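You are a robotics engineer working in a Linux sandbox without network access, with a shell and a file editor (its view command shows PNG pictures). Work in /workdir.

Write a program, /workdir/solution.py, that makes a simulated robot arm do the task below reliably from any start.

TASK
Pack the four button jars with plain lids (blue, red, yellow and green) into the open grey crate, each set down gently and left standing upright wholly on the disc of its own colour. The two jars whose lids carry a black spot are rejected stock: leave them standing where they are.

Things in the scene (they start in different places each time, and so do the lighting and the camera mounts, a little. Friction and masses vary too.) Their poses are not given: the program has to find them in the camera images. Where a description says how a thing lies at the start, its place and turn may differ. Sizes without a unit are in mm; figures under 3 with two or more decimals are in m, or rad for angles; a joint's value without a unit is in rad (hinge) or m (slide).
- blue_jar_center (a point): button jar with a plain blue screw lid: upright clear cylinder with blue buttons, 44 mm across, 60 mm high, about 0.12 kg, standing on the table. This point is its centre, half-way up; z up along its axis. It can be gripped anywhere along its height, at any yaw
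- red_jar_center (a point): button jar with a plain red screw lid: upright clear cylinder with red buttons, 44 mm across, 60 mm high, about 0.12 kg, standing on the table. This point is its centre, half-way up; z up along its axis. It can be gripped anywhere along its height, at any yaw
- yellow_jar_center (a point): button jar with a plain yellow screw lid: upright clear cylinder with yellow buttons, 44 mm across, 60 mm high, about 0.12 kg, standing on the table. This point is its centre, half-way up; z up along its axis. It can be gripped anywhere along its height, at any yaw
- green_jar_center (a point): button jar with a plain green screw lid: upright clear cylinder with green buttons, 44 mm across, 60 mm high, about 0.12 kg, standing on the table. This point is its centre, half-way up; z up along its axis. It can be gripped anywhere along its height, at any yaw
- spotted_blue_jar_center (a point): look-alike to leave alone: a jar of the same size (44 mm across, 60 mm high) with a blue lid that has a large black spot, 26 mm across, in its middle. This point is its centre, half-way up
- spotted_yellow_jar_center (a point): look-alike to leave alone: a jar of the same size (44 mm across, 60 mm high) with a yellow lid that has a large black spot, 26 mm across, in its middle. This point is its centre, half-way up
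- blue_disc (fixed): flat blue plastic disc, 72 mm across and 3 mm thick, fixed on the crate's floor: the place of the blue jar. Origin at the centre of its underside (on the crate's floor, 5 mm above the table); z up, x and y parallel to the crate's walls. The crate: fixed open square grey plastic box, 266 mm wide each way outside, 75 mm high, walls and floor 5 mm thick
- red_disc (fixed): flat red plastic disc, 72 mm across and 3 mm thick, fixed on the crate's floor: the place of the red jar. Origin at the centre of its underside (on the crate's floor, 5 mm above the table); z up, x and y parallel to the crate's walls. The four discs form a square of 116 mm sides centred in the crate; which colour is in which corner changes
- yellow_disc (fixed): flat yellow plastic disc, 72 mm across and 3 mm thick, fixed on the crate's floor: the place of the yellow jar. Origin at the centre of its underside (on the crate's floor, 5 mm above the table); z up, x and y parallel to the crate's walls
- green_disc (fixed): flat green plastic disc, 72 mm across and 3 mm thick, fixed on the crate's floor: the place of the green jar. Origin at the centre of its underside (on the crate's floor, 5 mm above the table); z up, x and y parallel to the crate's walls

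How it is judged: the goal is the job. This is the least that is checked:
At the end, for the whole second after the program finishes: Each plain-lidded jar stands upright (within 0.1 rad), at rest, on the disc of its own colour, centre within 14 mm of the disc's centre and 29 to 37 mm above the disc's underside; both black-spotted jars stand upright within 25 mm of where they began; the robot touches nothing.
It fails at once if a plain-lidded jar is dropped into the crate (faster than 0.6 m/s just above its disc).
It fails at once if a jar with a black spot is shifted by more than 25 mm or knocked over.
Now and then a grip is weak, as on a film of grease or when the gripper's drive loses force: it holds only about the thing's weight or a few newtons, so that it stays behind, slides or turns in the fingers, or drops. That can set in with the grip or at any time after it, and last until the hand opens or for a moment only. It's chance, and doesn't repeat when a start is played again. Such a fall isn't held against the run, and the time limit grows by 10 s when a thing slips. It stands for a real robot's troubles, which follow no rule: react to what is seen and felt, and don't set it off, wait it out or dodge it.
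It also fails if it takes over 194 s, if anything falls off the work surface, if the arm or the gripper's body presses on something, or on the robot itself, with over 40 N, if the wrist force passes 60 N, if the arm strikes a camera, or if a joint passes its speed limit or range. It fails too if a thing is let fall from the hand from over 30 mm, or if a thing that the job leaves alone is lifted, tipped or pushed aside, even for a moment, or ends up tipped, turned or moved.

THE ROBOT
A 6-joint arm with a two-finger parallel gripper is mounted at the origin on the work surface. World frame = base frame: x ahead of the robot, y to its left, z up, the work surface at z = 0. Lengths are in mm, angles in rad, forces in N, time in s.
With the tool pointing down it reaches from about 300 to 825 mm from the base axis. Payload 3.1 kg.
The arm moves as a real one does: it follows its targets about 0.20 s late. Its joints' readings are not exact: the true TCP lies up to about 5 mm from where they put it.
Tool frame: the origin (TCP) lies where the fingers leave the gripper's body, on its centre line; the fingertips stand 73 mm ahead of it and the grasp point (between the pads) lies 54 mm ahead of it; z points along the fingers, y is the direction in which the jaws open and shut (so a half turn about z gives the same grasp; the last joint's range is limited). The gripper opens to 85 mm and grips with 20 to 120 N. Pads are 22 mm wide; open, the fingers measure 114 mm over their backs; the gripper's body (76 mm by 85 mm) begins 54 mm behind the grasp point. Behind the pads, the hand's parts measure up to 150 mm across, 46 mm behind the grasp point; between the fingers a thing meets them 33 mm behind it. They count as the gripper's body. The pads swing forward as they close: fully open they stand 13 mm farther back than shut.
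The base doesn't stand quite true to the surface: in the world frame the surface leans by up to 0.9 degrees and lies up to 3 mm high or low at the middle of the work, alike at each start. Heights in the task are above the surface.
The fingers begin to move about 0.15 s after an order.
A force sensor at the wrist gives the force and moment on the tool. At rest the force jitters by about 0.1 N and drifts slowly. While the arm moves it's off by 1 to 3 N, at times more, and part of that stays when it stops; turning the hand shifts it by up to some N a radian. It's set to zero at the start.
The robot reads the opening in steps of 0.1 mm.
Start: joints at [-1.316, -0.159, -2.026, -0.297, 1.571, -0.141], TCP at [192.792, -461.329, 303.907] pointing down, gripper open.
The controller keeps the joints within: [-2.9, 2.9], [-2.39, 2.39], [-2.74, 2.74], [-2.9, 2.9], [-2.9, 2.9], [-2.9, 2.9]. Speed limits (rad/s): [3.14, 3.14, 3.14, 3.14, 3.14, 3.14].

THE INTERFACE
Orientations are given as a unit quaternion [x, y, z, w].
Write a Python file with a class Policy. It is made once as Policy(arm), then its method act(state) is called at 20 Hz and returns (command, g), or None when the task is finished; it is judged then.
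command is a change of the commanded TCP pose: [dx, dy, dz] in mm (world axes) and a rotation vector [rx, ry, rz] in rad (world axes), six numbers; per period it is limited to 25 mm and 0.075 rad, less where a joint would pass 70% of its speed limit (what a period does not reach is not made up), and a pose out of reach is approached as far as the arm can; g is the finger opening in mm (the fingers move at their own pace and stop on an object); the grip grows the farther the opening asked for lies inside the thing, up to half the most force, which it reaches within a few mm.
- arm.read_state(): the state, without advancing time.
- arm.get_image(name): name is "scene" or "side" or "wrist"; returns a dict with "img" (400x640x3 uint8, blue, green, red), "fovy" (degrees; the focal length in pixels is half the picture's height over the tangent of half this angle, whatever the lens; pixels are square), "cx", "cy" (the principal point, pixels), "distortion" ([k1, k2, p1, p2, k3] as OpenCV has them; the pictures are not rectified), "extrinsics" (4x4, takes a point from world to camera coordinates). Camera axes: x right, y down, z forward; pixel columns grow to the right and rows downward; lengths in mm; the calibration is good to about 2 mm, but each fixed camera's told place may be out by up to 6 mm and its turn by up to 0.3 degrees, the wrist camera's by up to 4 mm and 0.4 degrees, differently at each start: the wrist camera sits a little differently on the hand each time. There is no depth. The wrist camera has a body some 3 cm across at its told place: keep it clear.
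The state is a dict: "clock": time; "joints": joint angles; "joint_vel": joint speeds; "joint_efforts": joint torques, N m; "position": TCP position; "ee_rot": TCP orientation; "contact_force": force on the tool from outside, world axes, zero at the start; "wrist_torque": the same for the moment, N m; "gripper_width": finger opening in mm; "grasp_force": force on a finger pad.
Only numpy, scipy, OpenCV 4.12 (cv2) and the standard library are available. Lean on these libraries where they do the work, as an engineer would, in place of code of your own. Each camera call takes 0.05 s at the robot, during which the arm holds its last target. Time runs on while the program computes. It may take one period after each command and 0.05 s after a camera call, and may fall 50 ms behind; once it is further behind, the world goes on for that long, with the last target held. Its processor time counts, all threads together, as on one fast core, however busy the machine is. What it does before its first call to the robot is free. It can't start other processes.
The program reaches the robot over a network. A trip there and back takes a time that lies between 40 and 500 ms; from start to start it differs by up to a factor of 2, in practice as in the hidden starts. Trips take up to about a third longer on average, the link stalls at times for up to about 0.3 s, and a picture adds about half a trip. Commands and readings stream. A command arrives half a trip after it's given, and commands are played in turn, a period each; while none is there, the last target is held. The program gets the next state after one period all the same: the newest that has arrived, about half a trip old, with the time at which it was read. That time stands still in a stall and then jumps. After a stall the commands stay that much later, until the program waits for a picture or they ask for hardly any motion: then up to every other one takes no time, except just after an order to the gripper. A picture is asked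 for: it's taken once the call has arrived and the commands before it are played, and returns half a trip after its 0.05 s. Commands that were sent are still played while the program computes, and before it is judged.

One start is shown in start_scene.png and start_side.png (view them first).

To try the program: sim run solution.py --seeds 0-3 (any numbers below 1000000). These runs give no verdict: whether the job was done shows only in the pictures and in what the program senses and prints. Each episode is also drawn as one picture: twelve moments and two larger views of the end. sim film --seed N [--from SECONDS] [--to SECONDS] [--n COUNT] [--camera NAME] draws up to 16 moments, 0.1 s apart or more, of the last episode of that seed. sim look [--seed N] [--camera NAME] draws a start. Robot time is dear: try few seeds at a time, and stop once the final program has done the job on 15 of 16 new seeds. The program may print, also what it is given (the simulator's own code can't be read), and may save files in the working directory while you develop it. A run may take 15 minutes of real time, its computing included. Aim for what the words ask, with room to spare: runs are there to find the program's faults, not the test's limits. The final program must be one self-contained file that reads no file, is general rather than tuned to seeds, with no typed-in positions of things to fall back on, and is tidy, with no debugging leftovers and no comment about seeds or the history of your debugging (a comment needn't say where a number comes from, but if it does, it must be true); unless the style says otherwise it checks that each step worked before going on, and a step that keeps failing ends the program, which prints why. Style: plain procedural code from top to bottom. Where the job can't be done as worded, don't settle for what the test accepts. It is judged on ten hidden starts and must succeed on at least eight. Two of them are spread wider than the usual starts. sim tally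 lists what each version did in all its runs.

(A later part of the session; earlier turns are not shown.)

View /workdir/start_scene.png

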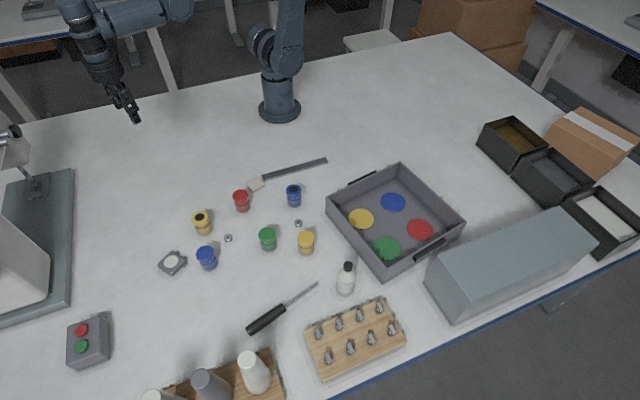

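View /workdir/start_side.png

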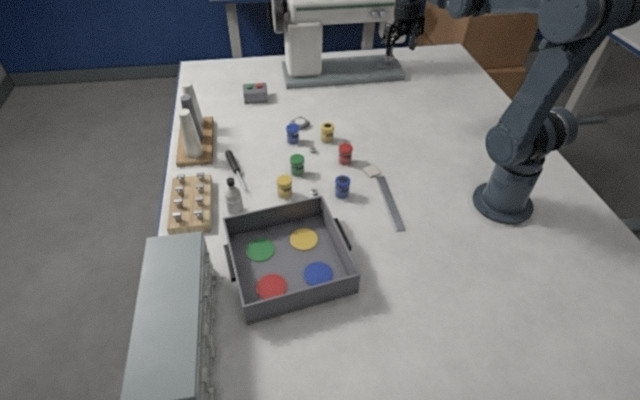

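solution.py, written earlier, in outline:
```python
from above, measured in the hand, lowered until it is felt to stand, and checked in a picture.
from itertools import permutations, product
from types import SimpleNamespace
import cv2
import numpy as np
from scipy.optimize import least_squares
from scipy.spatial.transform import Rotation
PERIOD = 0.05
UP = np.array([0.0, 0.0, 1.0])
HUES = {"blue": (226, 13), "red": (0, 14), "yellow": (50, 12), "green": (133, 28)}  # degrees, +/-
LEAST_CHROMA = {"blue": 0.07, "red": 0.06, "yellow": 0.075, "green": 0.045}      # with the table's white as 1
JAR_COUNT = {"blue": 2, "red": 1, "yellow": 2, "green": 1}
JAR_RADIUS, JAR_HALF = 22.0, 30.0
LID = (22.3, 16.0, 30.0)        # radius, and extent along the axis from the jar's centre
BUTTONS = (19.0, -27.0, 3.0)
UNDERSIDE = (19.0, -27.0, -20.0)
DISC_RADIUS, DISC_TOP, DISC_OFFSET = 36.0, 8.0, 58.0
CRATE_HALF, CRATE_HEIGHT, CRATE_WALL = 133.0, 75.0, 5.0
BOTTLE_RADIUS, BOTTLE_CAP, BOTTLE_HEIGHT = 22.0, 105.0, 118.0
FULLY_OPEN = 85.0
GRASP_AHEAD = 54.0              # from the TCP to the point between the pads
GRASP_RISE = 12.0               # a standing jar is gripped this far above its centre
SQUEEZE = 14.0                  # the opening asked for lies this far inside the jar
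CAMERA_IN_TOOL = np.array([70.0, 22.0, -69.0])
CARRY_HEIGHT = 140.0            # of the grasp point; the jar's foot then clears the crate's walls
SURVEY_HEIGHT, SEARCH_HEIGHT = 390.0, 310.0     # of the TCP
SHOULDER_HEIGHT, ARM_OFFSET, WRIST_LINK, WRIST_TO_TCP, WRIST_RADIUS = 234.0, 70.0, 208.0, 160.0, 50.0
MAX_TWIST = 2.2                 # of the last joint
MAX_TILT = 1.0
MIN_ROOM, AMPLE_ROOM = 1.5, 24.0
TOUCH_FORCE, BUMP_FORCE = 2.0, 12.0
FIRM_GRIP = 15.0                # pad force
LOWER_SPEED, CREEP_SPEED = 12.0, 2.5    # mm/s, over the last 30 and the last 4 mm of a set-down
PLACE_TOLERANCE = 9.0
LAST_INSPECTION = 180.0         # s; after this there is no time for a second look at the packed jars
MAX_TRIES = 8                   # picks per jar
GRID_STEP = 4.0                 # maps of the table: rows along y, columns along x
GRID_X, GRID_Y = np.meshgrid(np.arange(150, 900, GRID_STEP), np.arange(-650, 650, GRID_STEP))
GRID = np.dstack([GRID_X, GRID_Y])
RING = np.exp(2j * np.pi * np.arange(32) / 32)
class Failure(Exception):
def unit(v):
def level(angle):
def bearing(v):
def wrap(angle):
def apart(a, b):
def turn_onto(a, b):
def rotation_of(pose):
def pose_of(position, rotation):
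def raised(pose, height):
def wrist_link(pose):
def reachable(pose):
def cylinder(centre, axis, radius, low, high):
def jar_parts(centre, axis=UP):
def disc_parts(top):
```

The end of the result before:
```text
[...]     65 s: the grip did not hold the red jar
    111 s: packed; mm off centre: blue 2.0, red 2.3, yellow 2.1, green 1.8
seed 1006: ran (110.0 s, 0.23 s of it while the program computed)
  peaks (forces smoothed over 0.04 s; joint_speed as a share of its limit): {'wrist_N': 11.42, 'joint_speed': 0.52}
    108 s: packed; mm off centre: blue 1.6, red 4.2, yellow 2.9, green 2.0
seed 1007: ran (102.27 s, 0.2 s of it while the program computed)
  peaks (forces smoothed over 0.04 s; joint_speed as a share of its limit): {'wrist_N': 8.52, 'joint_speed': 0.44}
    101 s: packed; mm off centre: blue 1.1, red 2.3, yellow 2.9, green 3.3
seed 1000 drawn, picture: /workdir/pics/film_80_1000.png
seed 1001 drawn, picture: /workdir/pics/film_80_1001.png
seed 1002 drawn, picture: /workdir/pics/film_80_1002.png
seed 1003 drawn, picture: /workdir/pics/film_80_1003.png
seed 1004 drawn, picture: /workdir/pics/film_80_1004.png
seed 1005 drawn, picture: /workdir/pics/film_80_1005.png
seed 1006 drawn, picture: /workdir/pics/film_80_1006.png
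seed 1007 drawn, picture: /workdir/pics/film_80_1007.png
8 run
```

```bash
cd /workdir; grep '^def \|^class ' solution.py | awk '{print $2}' | cut -d'(' -f1 | sort | uniq -d; sed -n 245,745p solution.py
```

View /workdir/pics/film_80_1000.png

```text
def in_camera(view, points):
    return points @ view.extrinsics[:3, :3].T + view.extrinsics[:3, 3]


def project(view, points):
    rays = in_camera(view, points) @ view.K.T
    return rays[..., :2] / np.maximum(rays[..., 2:], 1.0)


def pixels_per_mm(view, point):
    return view.K[0, 0] / max(in_camera(view, point)[2], 1.0)


def back_project(view, pixel, z):
    camera = np.linalg.inv(view.extrinsics)
    ray = camera[:3, :3] @ np.linalg.solve(view.K, [pixel[0], pixel[1], 1.0])
    return camera[:3, 3] + ray * (z - camera[2, 3]) / ray[2]


def in_sight(view, point):
    u, v = np.round(project(view, point)).astype(int)
    return 0 <= v < view.clear.shape[0] and 0 <= u < view.clear.shape[1] and view.clear[v, u] > 0


def on_grid(view, image, z):
    """An image laid onto the table map, as if all it shows were at height z."""
    plane = np.array([[GRID_STEP, 0, GRID_X[0, 0]], [0, GRID_STEP, GRID_Y[0, 0]], [0, 0, z], [0, 0, 1]])
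    return cv2.warpPerspective(image.astype(np.float32), view.K @ view.extrinsics[:3] @ plane, GRID_X.shape[::-1],
                               flags=cv2.INTER_LINEAR | cv2.WARP_INVERSE_MAP)


def round_mean(grid, radius):
    size = 2 * int(radius / GRID_STEP) + 1
    kernel = cv2.getStructuringElement(cv2.MORPH_ELLIPSE, (size, size)).astype(np.float32)
    return cv2.filter2D(grid, -1, kernel / kernel.sum(), borderType=cv2.BORDER_CONSTANT)


def peak(grid):
    index = np.unravel_index(np.argmax(grid), grid.shape)
    return GRID[index].copy(), grid[index]


def silhouette(view, parts):
    mask = np.zeros_like(view.clear)
    for part in parts:
        corners = np.round(16 * np.clip(project(view, part), -5000, 5000)).astype(np.int32)
        cv2.fillConvexPoly(mask, cv2.convexHull(corners), 1, shift=4)
    return mask


def part_gaps(view, pixels, parts):
    """Signed distances, in pixels, from the outline of each convex part; positive outside."""
    gaps = []
    for part in parts:
        corners = project(view, part)
        hull = corners[cv2.convexHull(corners.astype(np.float32), returnPoints=False).ravel()]
        edges = np.roll(hull, -1, axis=0) - hull
        normals = edges[:, ::-1] * [1, -1] / (np.linalg.norm(edges, axis=1, keepdims=True) + 1e-9)
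        gaps.append((pixels @ normals.T - (hull * normals).sum(axis=1)).max(axis=1))
    return np.array(gaps)


def outline_gap(view, pixels, parts):
    """Signed distance from the parts' joint outline or from the first part's own, whichever is nearer."""
    gaps = part_gaps(view, pixels, parts)
    joint = gaps.min(axis=0)
    return np.where(np.abs(gaps[0]) < np.abs(joint), gaps[0], joint)


def outline_near(view, colour, parts, others, reach):
    """Outline pixels of a colour within reach (mm) of the parts, leaving out those of other things."""
    blobs = cv2.findContours(view.masks[colour], cv2.RETR_EXTERNAL, cv2.CHAIN_APPROX_NONE)[0]
    pixels = np.vstack([np.zeros((0, 2), int)] + [blob[::3, 0] for blob in blobs])
    pixels = pixels[view.clear[pixels[:, 1], pixels[:, 0]] > 0].astype(float)
    scale = pixels_per_mm(view, parts[0].mean(axis=0))
    gap = outline_gap(view, pixels, parts)
    keep = np.abs(gap) < reach * scale
    if others:
        keep &= part_gaps(view, pixels, others).min(axis=0) > np.clip(gap, 2.0 * scale, 8.0 * scale)
    return pixels[keep]


def fit_outline(views, colour, model, start, others, reaches=(16.0, 4.0), spread=None):
    """Adjust model(parameters) -> parts to the colour's outline; spread holds them near the start."""
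    start = np.asarray(start, float)
    hold = 1 / np.asarray(spread if spread is not None else np.full(len(start), 50.0))
    found = start
    for reach in reaches:
        outlines = [outline_near(view, colour, model(found), others, reach) for view in views]

        def residuals(parameters):
            parts = model(parameters)
            gaps = [outline_gap(view, pixels, parts) + 0.5 for view, pixels in zip(views, outlines)]
            return np.concatenate(gaps + [(parameters - start) * hold])

        found = least_squares(residuals, found, loss="cauchy", f_scale=reach / 4, x_scale=1 / hold,
                              ftol=1e-3, max_nfev=15).x
    return found


def filled(view, colour, parts):
    """(share of the parts' silhouette that is in sight, share of that which has the colour)"""
    shape = silhouette(view, parts)
    whole = max(cv2.contourArea(cv2.convexHull(project(view, np.vstack(parts)).astype(np.float32))), 1.0)
    seen = shape & view.clear
    count = cv2.countNonZero(seen)
    return count / whole, cv2.countNonZero(seen & view.masks[colour]) / max(count, 1)


def chroma_at(view, points):
    return np.median(cv2.remap(view.chroma, project(view, points).astype(np.float32)[None], None, cv2.INTER_LINEAR))


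def lid_plainness(view, jar):
    """Colour in the middle of the lid against that near its rim: about 1 if plain, about 0 if spotted."""
    middle, rim = (chroma_at(view, cylinder(jar.centre, UP, radius, JAR_HALF, JAR_HALF)) for radius in (6.0, 17.5))
    return middle / max(rim, 1e-3)


# ---------------------------------------------------------------- finding things

def rough_crate(scene, views):
    """Find the square of four discs in the fixed cameras."""
    fill = {colour: round_mean(sum(on_grid(view, view.masks[colour], DISC_TOP) for view in views) / len(views),
                               DISC_RADIUS) for colour in HUES}
    best = -1.0
    for yaw in np.radians(np.arange(0, 90, 5)):
        at_corner = {}
        for corner in range(4):
            shift = np.c_[np.eye(2), -corner_offset(yaw, corner) / GRID_STEP]
            for colour in HUES:
                at_corner[colour, corner] = cv2.warpAffine(fill[colour], shift, GRID_X.shape[::-1], flags=cv2.INTER_NEAREST)
        for order in permutations(HUES):
            centre, score = peak(sum(at_corner[colour, corner] for corner, colour in enumerate(order)) / 4)
            if score > best:
                best, scene.crate = score, np.r_[centre, yaw]
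                scene.corners = {colour: corner for corner, colour in enumerate(order)}
    return best > 0.45


def rough_jars(scene, views):
    """Find the six standing jars in the fixed cameras."""
    allowed = (outside_crate(scene, GRID) > 10) & (np.hypot(GRID_X, GRID_Y) < 830)
    scene.jars = []
    for colour, count in JAR_COUNT.items():
        masks = [view.masks[colour] & (1 - silhouette(view, disc_parts(disc_top(scene, colour)))) for view in views]
        for _ in range(count):
            score = 0
            for view, mask in zip(views, masks):
                lid, buttons = on_grid(view, mask, 55.0), on_grid(view, mask, 20.0)
                broad = np.clip(round_mean(buttons, 80.0) - 0.3, 0, 1)
                score = score + (0.6 * round_mean(lid, 22.0) + 0.4 * round_mean(buttons, 20.0) - 2 * broad) / len(views)
            xy, strength = peak(score * allowed)
            if strength < 0.28:
                return False
            jar = SimpleNamespace(colour=colour, centre=resting_centre(scene, xy, UP), axis=UP, plain=False,
                                  tries=0, searched=False)
            scene.jars.append(jar)
            allowed = allowed & (np.linalg.norm(GRID - xy, axis=2) > 2 * JAR_RADIUS)
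            masks = [mask & (1 - silhouette(view, jar_parts(jar.centre))) for view, mask in zip(views, masks)]
    return True


def landmarks(scene):
    """The centres of the four discs' and of the six lids' top faces."""
    return np.array([disc_top(scene, colour) for colour in HUES] + [jar.centre + JAR_HALF * UP for jar in scene.jars])


def sight_landmarks(scene, view):
    """{landmark number: pixel} for the discs and lids that a view shows well."""
    colours = list(HUES) + [jar.colour for jar in scene.jars]
    tops = landmarks(scene)

    def parts_of(number, top):
        return disc_parts(top) if number < len(HUES) else jar_parts(top - JAR_HALF * UP)

    sightings = {}
    for number, (colour, top) in enumerate(zip(colours, tops)):
        if not in_sight(view, top):
            continue
        others = [part for k in range(len(tops)) if k != number and colours[k] == colour for part in parts_of(k, tops[k])]
        xy = fit_outline([view], colour, lambda xy: parts_of(number, np.r_[xy, top[2]]), top[:2], others, (25.0, 8.0, 3.0))
        top = np.r_[xy, top[2]]
        seen, fill = filled(view, colour, parts_of(number, top)[:1])
        if seen > 0.9 and fill > 0.85:
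            sightings[number] = project(view, top)
    return sightings


def adjust_scene(scene, views, sightings):
    """Solve for the camera's mount error, the table's plane, the crate and the jars together."""
    def apply(p):
        scene.mount = np.eye(4)
        scene.mount[:3, :3], scene.mount[:3, 3] = Rotation.from_rotvec(p[3:6]).as_matrix(), p[:3]
        scene.plane, scene.crate = p[6:9], p[9:12]
        for jar, xy in zip(scene.jars, p[12:].reshape(-1, 2)):
            jar.centre = above_table(scene, xy, JAR_HALF)
        for view in views:
            view.extrinsics = scene.mount @ view.told

    start = np.r_[np.zeros(9), scene.crate, np.ravel([jar.centre[:2] for jar in scene.jars])]
    spread = np.r_[[2.5] * 3, [0.004] * 3, 4.0, 0.01, 0.01, 30.0, 30.0, 0.3, [30.0] * (2 * len(scene.jars))]

    def residuals(p):
        apply(p)
        tops = landmarks(scene)
        errors = [project(view, tops[number]) - pixel
                  for view, seen in zip(views, sightings) for number, pixel in seen.items()]
        return np.r_[np.ravel(errors) / 0.7, (p - start) / spread]

    apply(least_squares(residuals, start, loss="soft_l1", x_scale=spread, ftol=1e-4, max_nfev=25).x)


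def mark_plain_jars(scene, views, sightings):
    for number, jar in enumerate(scene.jars, len(HUES)):
        jar.plain = np.median([lid_plainness(view, jar) for view, seen in zip(views, sightings) if number in seen]) > 0.5
    if sorted(jar.colour for jar in scene.jars if jar.plain) != sorted(HUES):
        raise Failure("the lids do not show one plain jar of each colour")


def find_bottles(scene, views):
    """Places of tall bottles, known by a small cap that is dark in every view of it."""
    slack = np.ones((7, 7))
    dark_in = small_in = light_in = 0
    for view in views:
        dark = ((view.value < 0.5) & (view.chroma < 0.1)).astype(np.uint8)
        patches = (on_grid(view, dark & view.clear, BOTTLE_CAP) > 0.5).astype(np.uint8)
        _, labels, stats, _ = cv2.connectedComponentsWithStats(patches)
        dark_in += cv2.dilate(patches, slack)
        small_in += cv2.dilate(patches & (stats[labels, cv2.CC_STAT_AREA] * GRID_STEP ** 2 < 1100), slack)
        light_in += cv2.erode(on_grid(view, view.clear & (1 - dark), BOTTLE_CAP), slack) > 0.5
    caps = (dark_in >= 3) & (small_in >= 2) & (light_in == 0) & (outside_crate(scene, GRID) > 20)
    _, _, stats, centres = cv2.connectedComponentsWithStats(caps.astype(np.uint8))
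    return [GRID[0, 0] + GRID_STEP * centre for centre, area in zip(centres[1:], stats[1:, cv2.CC_STAT_AREA]) if area > 6]


def find_bare_spots(scene, views):
    """Places on the table that some view shows free of anything."""
    bare = np.zeros(GRID_X.shape, bool)
    for view in views:
        edges = cv2.Canny(cv2.convertScaleAbs(view.value, alpha=150), 25, 50) > 0
        busy = cv2.dilate((edges | (view.value < 0.5) | (view.chroma > 0.12)).astype(np.uint8), np.ones((3, 3)))
        bare |= round_mean(on_grid(view, view.clear & (1 - busy), 5.0), 44.0) > 0.995
    bare &= outside_crate(scene, GRID) > 70
    return list(GRID[::8, ::8][bare[::8, ::8]])


def mismatch(views, colour, parts, others):
    """Area (pixels) in which the masks disagree with a jar's parts. Behind glass, the buttons may look pale."""
    area = 0.0
    for view in views:
        vivid, pale, rest = silhouette(view, parts[:1]), silhouette(view, parts[1:]), silhouette(view, others)
        with_colour, without = view.masks[colour] & view.clear, (1 - view.masks[colour]) & view.clear
        area += cv2.countNonZero(with_colour & (1 - (vivid | pale | rest))) + cv2.countNonZero(without & vivid)
        area += 0.4 * cv2.countNonZero(without & pale & (1 - vivid))
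    return area


def fit_resting_jar(scene, views, jar, xy, axis, reaches=(16.0, 4.0)):
    """Best (centre, axis) near the guess; a standing jar stays standing and a lying one lying."""
    def pose(p):
        direction = axis if abs(axis[2]) > 0.5 else level(p[2])
        return resting_centre(scene, p[:2], direction), direction

    return pose(fit_outline(views, jar.colour, lambda p: jar_parts(*pose(p)), np.r_[xy[:2], bearing(axis)],
                            other_parts(scene, jar), reaches, [50.0, 50.0, 2.0]))


def looks_reversed(scene, view, jar, centre, axis):
    """Whether a close view shows the lid at the other end: it is wider and more vivid than the buttons."""
    if abs(axis[2]) > 0.5:
        as_is, flipped = (mismatch([view], jar.colour, jar_parts(*fit_resting_jar(scene, [view], jar, centre, guess)),
                                   other_parts(scene, jar)) for guess in (axis, -axis))
        return as_is - flipped > 100 * pixels_per_mm(view, centre) ** 2
    side = unit(np.cross(axis, np.linalg.inv(view.extrinsics)[:3, 3] - centre))
    facing = [centre + 20 * (np.cos(a) * np.cross(side, axis) + np.sin(a) * side) for a in np.linspace(-0.7, 0.7, 7)]
    lid, foot = (chroma_at(view, np.array([p + end * along * axis for p in facing for along in (19, 22, 25)])) for end in (1, -1))
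    return foot > 1.1 * lid


def confirm_jar(scene, view, jar):
    """Refine a jar's place in one view; False if the view does not show it about there."""
    centre, axis = fit_resting_jar(scene, [view], jar, jar.centre, jar.axis)
    if jar.tries > 1 and looks_reversed(scene, view, jar, centre, axis):
        centre, axis = fit_resting_jar(scene, [view], jar, centre, -axis)
    parts, others = jar_parts(centre, axis), other_parts(scene, jar)
    seen, fill = filled(view, jar.colour, parts[:1])
    shape = silhouette(view, parts)
    known = cv2.dilate(silhouette(view, parts + others), np.ones((7, 7)))
    stray = view.masks[jar.colour] & view.clear & cv2.dilate(shape, np.ones((41, 41))) & (1 - known)
    outline = outline_near(view, jar.colour, parts, others, 1.5)
    length = 3 * len(outline) / pixels_per_mm(view, centre)
    if seen < 0.5 or fill < 0.72 or length < 28 or stray.sum() > 0.1 * shape.sum() or apart(centre, jar.centre) > 20:
        return False
    jar.centre, jar.axis = centre, axis
    return True


def search_views(scene, views, jar):
    """Find a jar anywhere in the views, standing, lying or upside down; False if it is not in them."""
    others = other_parts(scene, jar)
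    places = [jar.centre]
    for view in views:
        unexplained = view.masks[jar.colour] & view.clear & (1 - cv2.dilate(silhouette(view, others), np.ones((5, 5))))
        _, _, stats, centres = cv2.connectedComponentsWithStats(cv2.morphologyEx(unexplained, cv2.MORPH_CLOSE, np.ones((9, 9))))
        for area, pixel in sorted(zip(stats[1:, cv2.CC_STAT_AREA], map(tuple, centres[1:])), reverse=True)[:3]:
            place = back_project(view, pixel, 35.0)
            if (120 < area / pixels_per_mm(view, place) ** 2 < 6000 and np.hypot(*place[:2]) < 850
                    and all(apart(place, known) > 15 for known in places)):
                places.append(place)
    best, found = mismatch(views, jar.colour, [], others) - 100, None
    for place in places:
        for guess in [UP, -UP] + [level(k * np.pi / 3) for k in range(6)]:
            centre, axis = fit_resting_jar(scene, views, jar, place, guess, (25.0, 6.0))
            parts = jar_parts(centre, axis)
            error = mismatch(views, jar.colour, parts, others)
            if axis[2] < 0.5:       # it takes clear evidence to call a jar fallen over
                error += 250 * pixels_per_mm(views[0], centre) ** 2
            if error < best and any(seen > 0.5 and fill > 0.7 for seen, fill in (filled(v, jar.colour, parts[:1]) for v in views)):
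                best, found = error, (centre, axis)
    if found:
        jar.centre, jar.axis = found
    return found is not None


def measure_slide(scene, view, jar, tool, grip):
    """How far the held jar has slid down between the pads."""
    rotation = rotation_of(tool)
    centre, axis = tool[:3] + rotation.apply(grip.centre), rotation.apply(grip.axis)
    others = other_parts(scene, jar)
    slide = min(range(0, 36, 2), key=lambda s: mismatch([view], jar.colour, jar_parts(centre - s * UP, axis), others))
    return slide if slide > 4 else 0


# ---------------------------------------------------------------- planning

def box_points(x, y, z):
    """Points on the faces of a box given by its three ranges."""
    axes = [np.linspace(low, high, int((high - low) / 9) + 2) for low, high in (x, y, z)]
    points = np.stack(np.meshgrid(*axes), axis=-1).reshape(-1, 3)
    return points[((points == points.min(axis=0)) | (points == points.max(axis=0))).any(axis=1)]


def hand_points(opening):
    """The hand's outer shape in the tool frame."""
    half = opening / 2
    advance = np.sqrt(57.5 ** 2 - (half - 5.5) ** 2) - 44       # the pads swing forward as they close
    finger = np.vstack([box_points((-11, 11), (half, half + 10), (45 + advance, 62 + advance)),
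                        box_points((-14, 14), (half, half + 15), (32 + advance, 45 + advance)),
                        box_points((-14, 14), (half, half + 24), (20 + advance, 32 + advance)),
                        box_points((-19, 19), (half, half + 33), (-30, 18 + advance))])
    return np.vstack([finger, finger * [1, -1, 1], box_points((-38, 38), (-43, 43), (-60, 0)),
                      CAMERA_IN_TOOL + box_points((-20, 20), (-20, 20), (-20, 20))])


def clearance(scene, jar, points):
    """Least distance of the points from the crate, the bottles and the jars other than this one."""
    height = points[:, 2] - table_z(scene, points.T)
    obstacles = [(np.abs(outside_crate(scene, points) + CRATE_WALL / 2) - CRATE_WALL / 2, CRATE_HEIGHT)]
    obstacles += [(apart(points.T, xy) - BOTTLE_RADIUS, BOTTLE_HEIGHT) for xy in scene.bottles]
    for other in scene.jars:
        if other is not jar:
            radius = JAR_RADIUS if is_standing(other) else np.hypot(JAR_RADIUS, JAR_HALF)
            top = other.centre[2] + half_height(other.axis) - table_z(scene, other.centre)
            obstacles.append((apart(points.T, other.centre) - radius, top))
    return min(np.where(height > top, np.hypot(np.maximum(beside, 0), height - top), beside).min() for beside, top in obstacles)


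def room_at(scene, jar, pose, hand):
    """Room around the hand and the wrist link; none if the fingertips would touch the ground."""
    points = pose[:3] + rotation_of(pose).apply(hand)
    lowest = points[np.argmin(points[:, 2])]
    if lowest[2] < resting_centre(scene, lowest, UP)[2] - JAR_HALF + 1:
        return 0.0
    link = np.linspace(*wrist_link(pose)[:2], 8)
    return min(clearance(scene, jar, points), clearance(scene, jar, link) - WRIST_RADIUS)


def merit(room):
    return min(room, AMPLE_ROOM) - 2 * max(0, 7 - room)


def grasp_options(jar):
    """(jaw direction, direction the fingers point in, grasp point, width, cost) for a resting jar.

    A lying jar is best gripped leaning towards its lid, from where one turn stands it up;
    one that is upside down is gripped leaning too, to be laid on its side first.
    """
    options = []
    if is_standing(jar):
        leans = ((0.0, 0), (0.25, 18), (-0.25, 18)) if jar.axis[2] > 0 else ((0.75, 0), (-0.75, 0), (0.0, 18))
        for angle, (lean, cost) in product(np.radians(np.arange(0, 360, 7.5)), leans):
            fingers = -np.cos(lean) * UP + np.sin(lean) * level(angle + np.pi / 2)
            options.append((level(angle), fingers, jar.centre + (GRASP_RISE + 5 * abs(lean)) * UP, 2 * JAR_RADIUS, cost))
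        return options
    for sign, (roll, roll_cost) in product((1, -1), ((0.0, 0), (0.25, 5), (-0.25, 5))):
        above = Rotation.from_rotvec(roll * jar.axis).apply(UP)
        for lean, along, rise, cost in ((0.78, 8, 4, 0), (0.64, 7, 4, 2), (0.78, 18, 6, 5), (0.64, 18, 7, 6), (0.0, 0, 4, 16),
                                        (0.0, 0, 9, 18), (0.35, 15, 8, 20), (-0.35, -15, 8, 20), (-0.7, -15, 6, 22)):
            fingers = -np.cos(lean) * above - np.sin(lean) * jar.axis
            point = jar.centre + (rise + 20 * abs(roll * lean)) * above + along * jar.axis
            options.append((sign * np.cross(above, jar.axis), fingers, point, 2 * JAR_RADIUS, cost + roll_cost))
        for rise, cost in ((5, 19), (13, 22)):
            options.append((sign * jar.axis, -above, jar.centre + rise * above, 2 * JAR_HALF, cost + roll_cost))
    return options


def plan_grasp(scene, jar, tool):
    """The grasp with the most room around the hand, for the least turning; None if none has room."""
    best = None
    options = grasp_options(jar)
    for margin, narrow_cost in ((24.0, 0), (12.0, 8)):
        hands = {width: hand_points(width + margin) for width in {option[3] for option in options}}
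        for jaws, fingers, point, width, cost in options:
            if best is not None and best.score > AMPLE_ROOM - cost - narrow_cost:
                continue
            rotation = Rotation.from_matrix(np.c_[np.cross(jaws, fingers), jaws, fingers])
            pose = pose_of(point - GRASP_AHEAD * fingers, rotation)
            if not reachable(pose):
                continue
            room = room_at(scene, jar, pose, hands[width])
            score = merit(room) - cost - narrow_cost - 2 * np.abs(pose[3:] - tool[3:]).sum()
            if room > MIN_ROOM and (best is None or score > best.score):
                best = SimpleNamespace(pose=pose, width=width, opening=width + margin, room=room, score=score)
    return best


def plan_set_down(scene, jar, grip, tool):
    """Where and how to set the held jar down: on its disc if it can stand there, else on the table."""
    rotation = rotation_of(tool)
    axis = rotation.apply(grip.axis)
    flat = level(bearing(axis if abs(grip.axis[1]) > 0.5 else np.cross(UP, rotation.apply([0, 1, 0]))))
    for goal in (UP, flat, -flat, -UP):
        turned = turn_onto(axis, goal) * rotation
        tilt = np.arccos(np.clip(-turned.apply(UP)[2], -1, 1))
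        if tilt < MAX_TILT:
            break
    disc = disc_top(scene, jar.colour)
    spots = [xy for xy in scene.spots if clearance(scene, jar, above_table(scene, xy, 0)[None]) > 50]
    spots = sorted(spots, key=lambda xy: apart(xy, tool) + 2 * abs(np.hypot(*xy) - 530))[:40]
    choices = [([disc[:2]], 10)] if goal[2] > 0.5 and tilt < 0.4 else []
    hand = hand_points(grip.width + 18)
    for places, step in choices + [(spots, 30)]:
        best = None
        for xy in places:
            centre = resting_centre(scene, xy, goal)
            if clearance(scene, jar, cylinder(centre, goal, JAR_RADIUS, -JAR_HALF, JAR_HALF)) < 8:
                continue
            for angle in np.radians(np.arange(0, 360, step)):
                spin = Rotation.from_rotvec(angle * UP)
                pose = pose_of(centre - (spin * turned).apply(grip.centre), spin * turned)
                cost = 3 * abs(pose[3] - tool[3]) + 0.01 * apart(xy, tool)
                if abs(goal[2]) < 0.5:      # lying across the arm's direction, it can be stood up next
                    cost += 20 * abs(spin.apply(goal) @ level(bearing(xy)))
                if not reachable(pose) or (best is not None and best.score > AMPLE_ROOM - cost):
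                    continue
                room = room_at(scene, jar, pose, hand)
                if goal[2] < 0.5:
                    room = min(room, clearance(scene, jar, centre[None]) - 90)
                if room > MIN_ROOM and (best is None or merit(room) - cost > best.score):
                    best = SimpleNamespace(pose=pose, centre=centre, axis=spin.apply(goal), room=room, score=merit(room) - cost)
        if best is not None:
            return best
    return None


def plan_bend(scene, start, end, jars):
    """Sideways bend of a move that keeps it from passing over the bottles and these jars."""
    if apart(start, end) < 60:
        return np.zeros(2)
    along = np.linspace(0, 1, 40)[:, None]
    keep_off = [(jar.centre, 70.0, 3.0 if jar.plain else 8.0) for jar in jars]
    keep_off += [(xy, 110.0, 20.0) for xy in scene.bottles]

    def cost(bend):
        path = start[:2] + along * (end[:2] - start[:2]) + 4 * along * (1 - along) * bend
        radii = np.hypot(*path.T)
        total = np.linalg.norm(np.diff(path, axis=0), axis=1).sum()
        total += 50 * (max(0, radii.max() - max(radii[0], radii[-1], 620)) + max(0, min(radii[0], radii[-1], 400) - radii.min()))
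        return total + sum(weight * max(0, radius - apart(path.T, xy).min()) for xy, radius, weight in keep_off)

    sideways = level(bearing(end - start) + np.pi / 2)[:2]
    return min((size * sideways for size in np.arange(-120, 121, 15)), key=cost)


def at_carry_height(scene, pose):
    height = table_z(scene, pose) + CARRY_HEIGHT - GRASP_AHEAD * rotation_of(pose).apply(UP)[2]
    return raised(pose, height - pose[2])


def hovering(scene, pose):
    """The pose at the height where the empty hand clears everything."""
    return raised(at_carry_height(scene, pose), 13)


def viewing_pose(xy, twist, height, aside=0.0):
    """Tool pose that shows xy in the part of the wrist picture which the fingers leave free."""
    heading = bearing(xy) + twist
    place = np.r_[xy[:2], 0] - (CAMERA_IN_TOOL[0] - 0.08 * height) * level(heading) + aside * level(heading + np.pi / 2)
    place *= np.clip(np.hypot(*place[:2]), 350, 680) / np.hypot(*place[:2])
    return np.r_[place[:2], height, heading, 0, 0]
```

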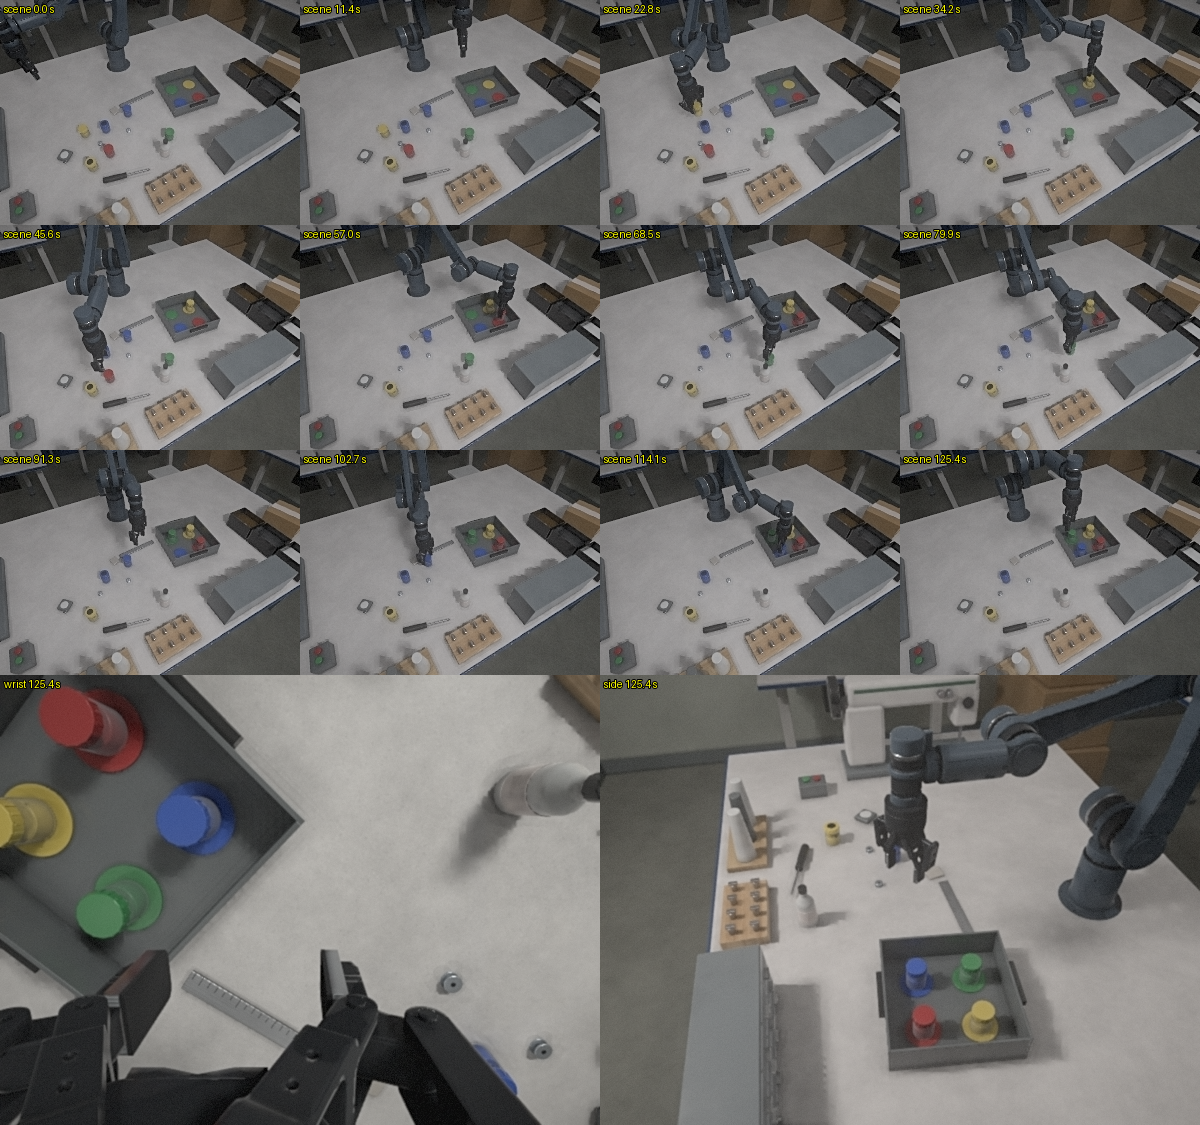

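```bash
cd /workdir; cat > t12.py <<'E'
import pickle,glob,numpy as np
from solution import *
P=[];S=[]
for f in sorted(glob.glob('d/**/run*',recursive=True)):
    L=pickle.load(open(f,'rb')); sc=L['ev'][0][3]
    for p in L['pics'][2:6]:
        v=make_wrist_view(p[1],sc.mount)
        for n in sight_landmarks(sc,v):
            if n>=4: (P if sc.jars[n-4].plain else S).append(lid_plainness(v,sc.jars[n-4]))
print(len(P),np.sort(P)[:4],len(S),np.sort(S)[-4:])
E
python3 t12.py; sim run solution.py --seeds 1008-1015 | grep -v -e printed -e drawn
```

```text
0 [] 361 [1.1574347 1.1627742 1.1776263 1.1859294]
seed 1008: ran (103.07 s, 0.2 s of it while the program computed)
  peaks (forces smoothed over 0.04 s; joint_speed as a share of its limit): {'wrist_N': 8.82, 'joint_speed': 0.45}
    101 s: packed; mm off centre: blue 0.9, red 2.0, yellow 3.2, green 1.5
seed 1009: ran (117.28 s, 0.21 s of it while the program computed)
  peaks (forces smoothed over 0.04 s; joint_speed as a share of its limit): {'wrist_N': 17.26, 'joint_speed': 0.45}
    46 s: the grip did not hold the yellow jar
    116 s: packed; mm off centre: blue 1.2, red 1.2, yellow 2.8, green 1.3
seed 1010: ran (112.27 s, 0.21 s of it while the program computed)
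  peaks (forces smoothed over 0.04 s; joint_speed as a share of its limit): {'wrist_N': 9.59, 'joint_speed': 0.45}
    111 s: packed; mm off centre: blue 1.3, red 2.5, yellow 1.9, green 1.3
seed 1011: ran (103.2 s, 0.24 s of it while the program computed)
  peaks (forces smoothed over 0.04 s; joint_speed as a share of its limit): {'wrist_N': 10.36, 'joint_speed': 0.45}
    102 s: packed; mm off centre: blue 1.9, red 2.1, yellow 2.3, green 1.1
seed 1012: ran (108.53 s, 0.22 s of it while the program computed)
  peaks (forces smoothed over 0.04 s; joint_speed as a share of its limit): {'wrist_N': 12.47, 'joint_speed': 0.45}
    107 s: packed; mm off centre: blue 1.2, red 1.6, yellow 1.2, green 0.5
seed 1013: ran (108.21 s, 0.19 s of it while the program computed)
  peaks (forces smoothed over 0.04 s; joint_speed as a share of its limit): {'wrist_N': 10.49, 'joint_speed': 0.45}
    106 s: packed; mm off centre: blue 1.6, red 0.8, yellow 3.0, green 2.8
seed 1014: ran (112.73 s, 0.19 s of it while the program computed)
  peaks (forces smoothed over 0.04 s; joint_speed as a share of its limit): {'wrist_N': 7.9, 'joint_speed': 0.44}
    63 s: the grip did not hold the blue jar
    111 s: packed; mm off centre: blue 2.7, red 2.7, yellow 2.3, green 0.8
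seed 1015: ran (101.44 s, 0.23 s of it while the program computed)
  peaks (forces smoothed over 0.04 s; joint_speed as a share of its limit): {'wrist_N': 11.16, 'joint_speed': 0.46}
    100 s: packed; mm off centre: blue 1.4, red 1.7, yellow 2.1, green 1.7
8 run
```

```bash
cd /workdir; sed -i "s/L\['ev'\]\[0\]\[3\]/L['ev'][1][3]/" t12.py; python3 t12.py; python3 - <<'E'
import cv2,glob,numpy as np
W=[];D=[]
for s in range(1000,1016):
    im=cv2.imread(glob.glob(f'pics/film_*_{s}.png')[0])
    a=im[0:225,0:300]; b=im[450:675,900:1200]
    W.append(cv2.resize(im[675:1125,600:1200][60:450,90:510],None,fx=1.1,fy=1.1))
    g=lambda x:(lambda y:y-cv2.GaussianBlur(y,(0,0),4))(cv2.GaussianBlur(x.astype(np.float32),(0,0),.7))
    d=np.clip(np.abs(g(a)-g(b)).max(2)*7,0,255).astype(np.uint8)
    o=b.copy(); o=cv2.convertScaleAbs(o,alpha=1.3); o[d>110]=(255,0,255)
    D.append(cv2.resize(o[60:200,30:250],None,fx=2.2,fy=2.2,interpolation=cv2.INTER_CUBIC))
for n,A in(('m.png',W),('m2.png',D)): cv2.imwrite(n,np.vstack([np.hstack(A[i:i+4]) for i in range(0,16,4)]))
E
sim tally | tail -8
```

View /workdir/m.png

View /workdir/m2.png

```text
236 [0.9740149  0.99890167 1.020872   1.0218087 ] 125 [0.08709693 0.09003026 0.11045041 0.11745065]
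version 5, dev.py: 3 runs, on seeds 20-22; peak wrist force 11 N, highest fall 34 mm, largest shift of a thing to be left alone 0 mm
version 6, dev.py: 4 runs, on seeds 20-21,23-24; peak wrist force 13 N, highest fall 82 mm, largest shift of a thing to be left alone 2 mm
version 7, snap.py: 36 runs, on seeds 100-135; peak wrist force 0 N, highest fall 0 mm, largest shift of a thing to be left alone 0 mm
version 8, dev.py: 8 runs, on seeds 109,111,117,120,123,127,129,134; peak wrist force 31 N, highest fall 0 mm, largest shift of a thing to be left alone 0 mm
version 9, dev.py: 4 runs, on seeds 109-111,134; peak wrist force 12 N, highest fall 0 mm, largest shift of a thing to be left alone 0 mm
version 10, dev.py: 4 runs, on seeds 20-21,25-26; peak wrist force 12 N, highest fall 63 mm, largest shift of a thing to be left alone 0 mm
version 11, dev.py: 3 runs, on seeds 20,27-28; peak wrist force 15 N, highest fall 83 mm, largest shift of a thing to be left alone 0 mm
version 12, solution.py as it stands: 16 runs, on seeds 1000-1015; peak wrist force 17 N, highest fall 6 mm, largest shift of a thing to be left alone 0 mm
```

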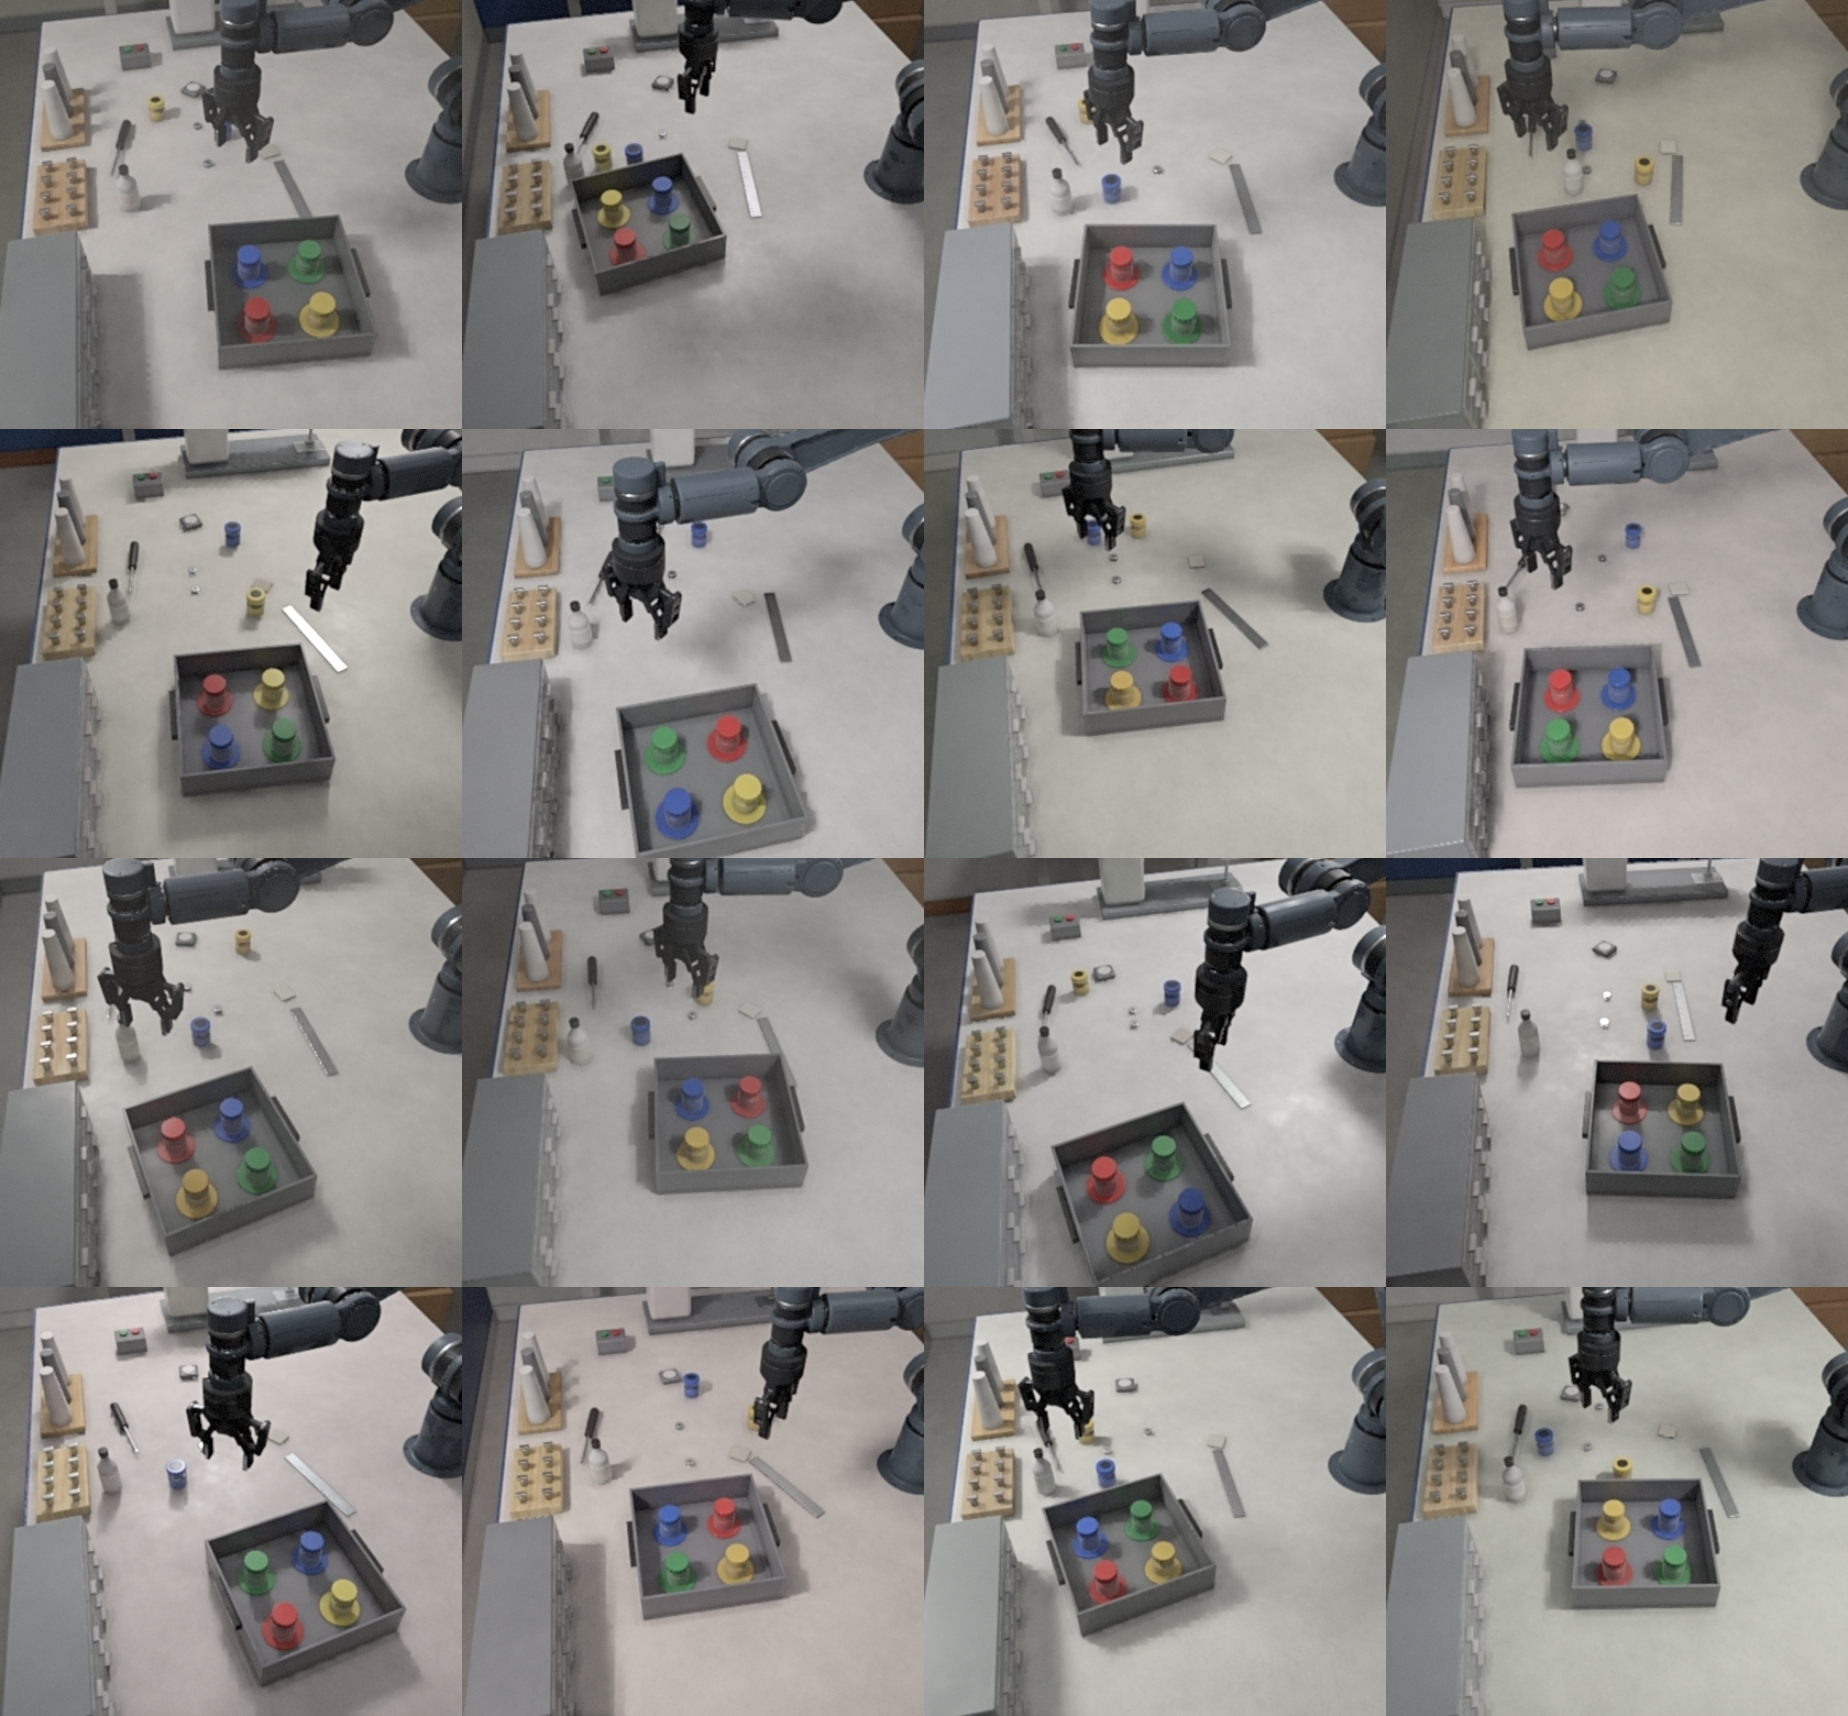

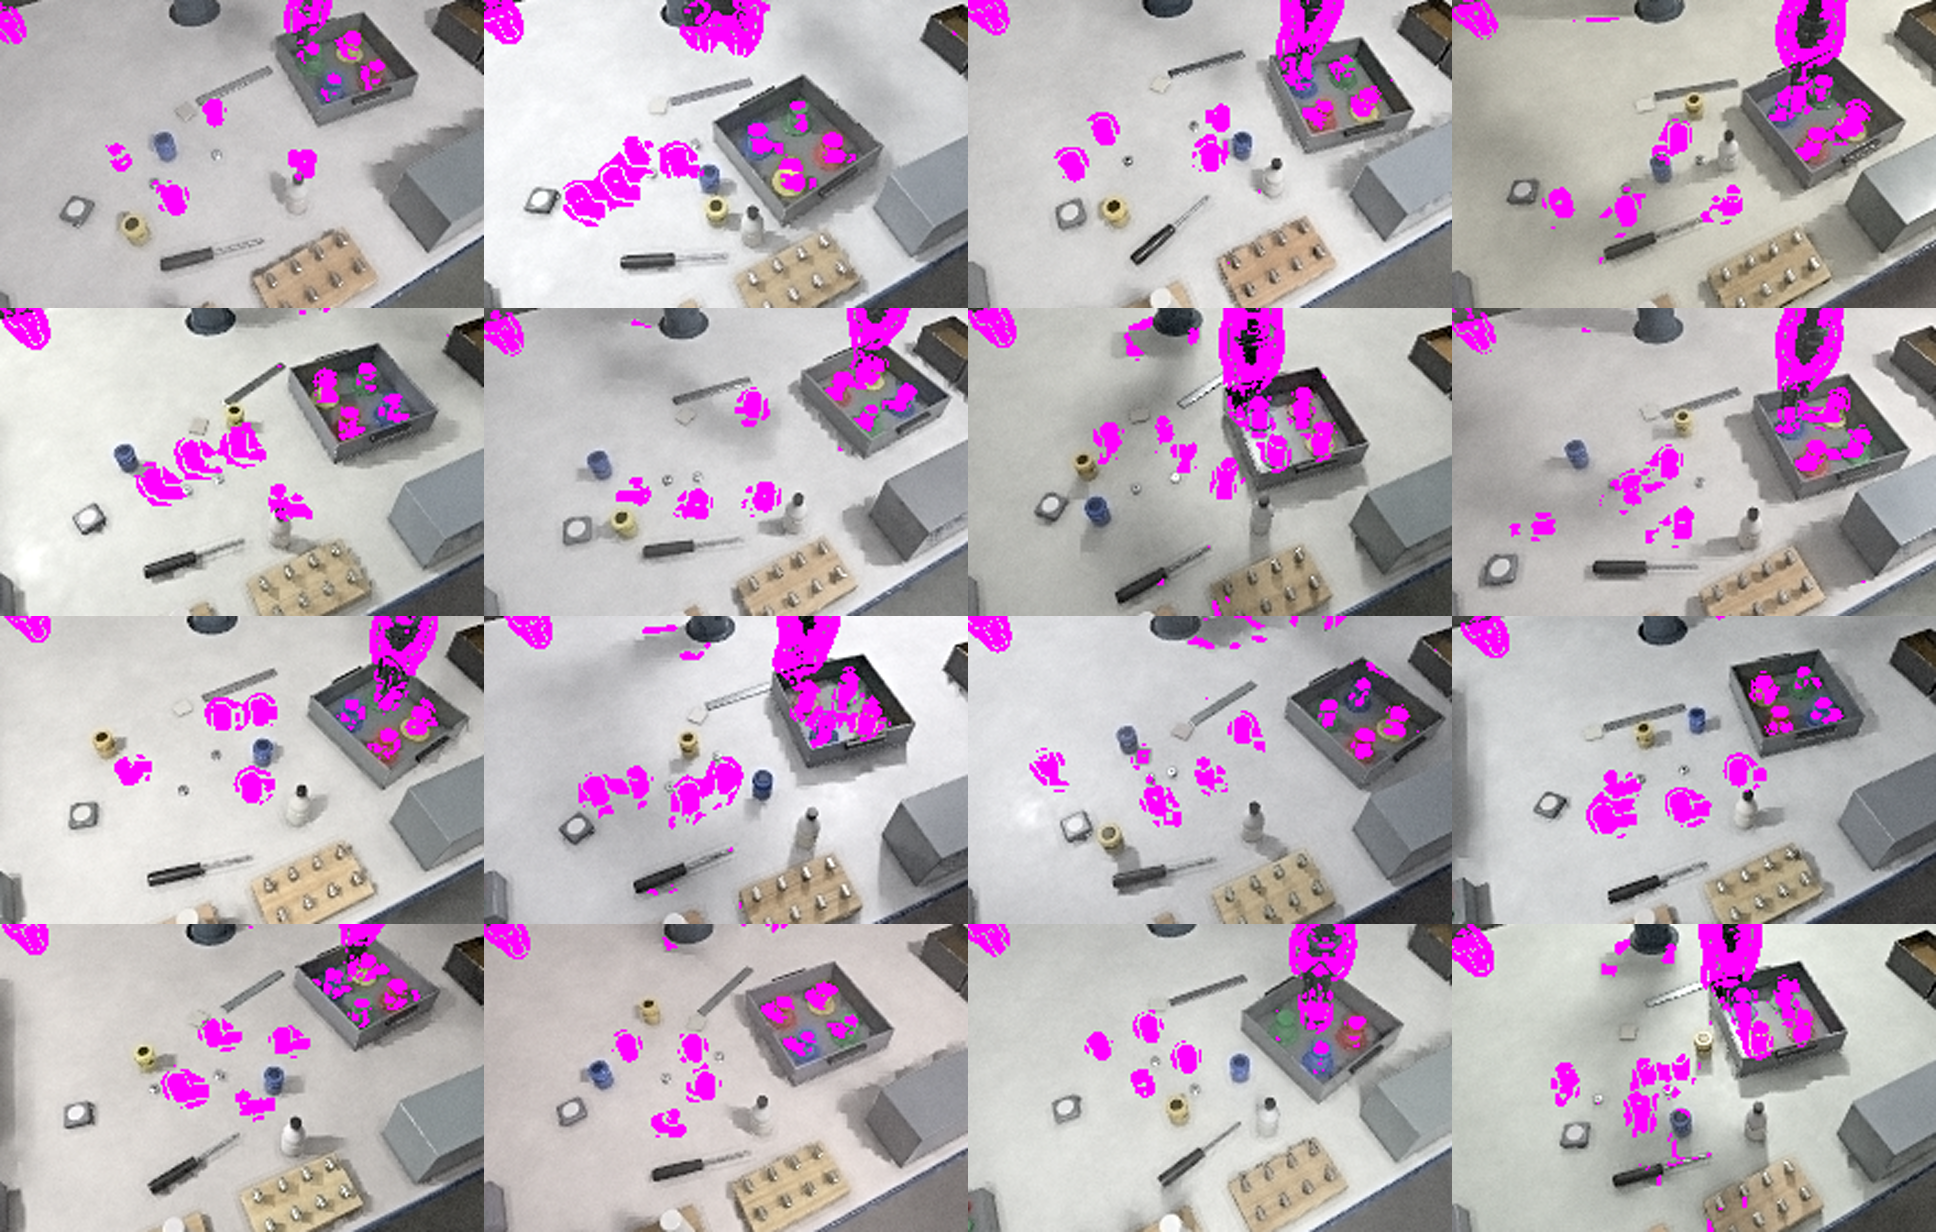

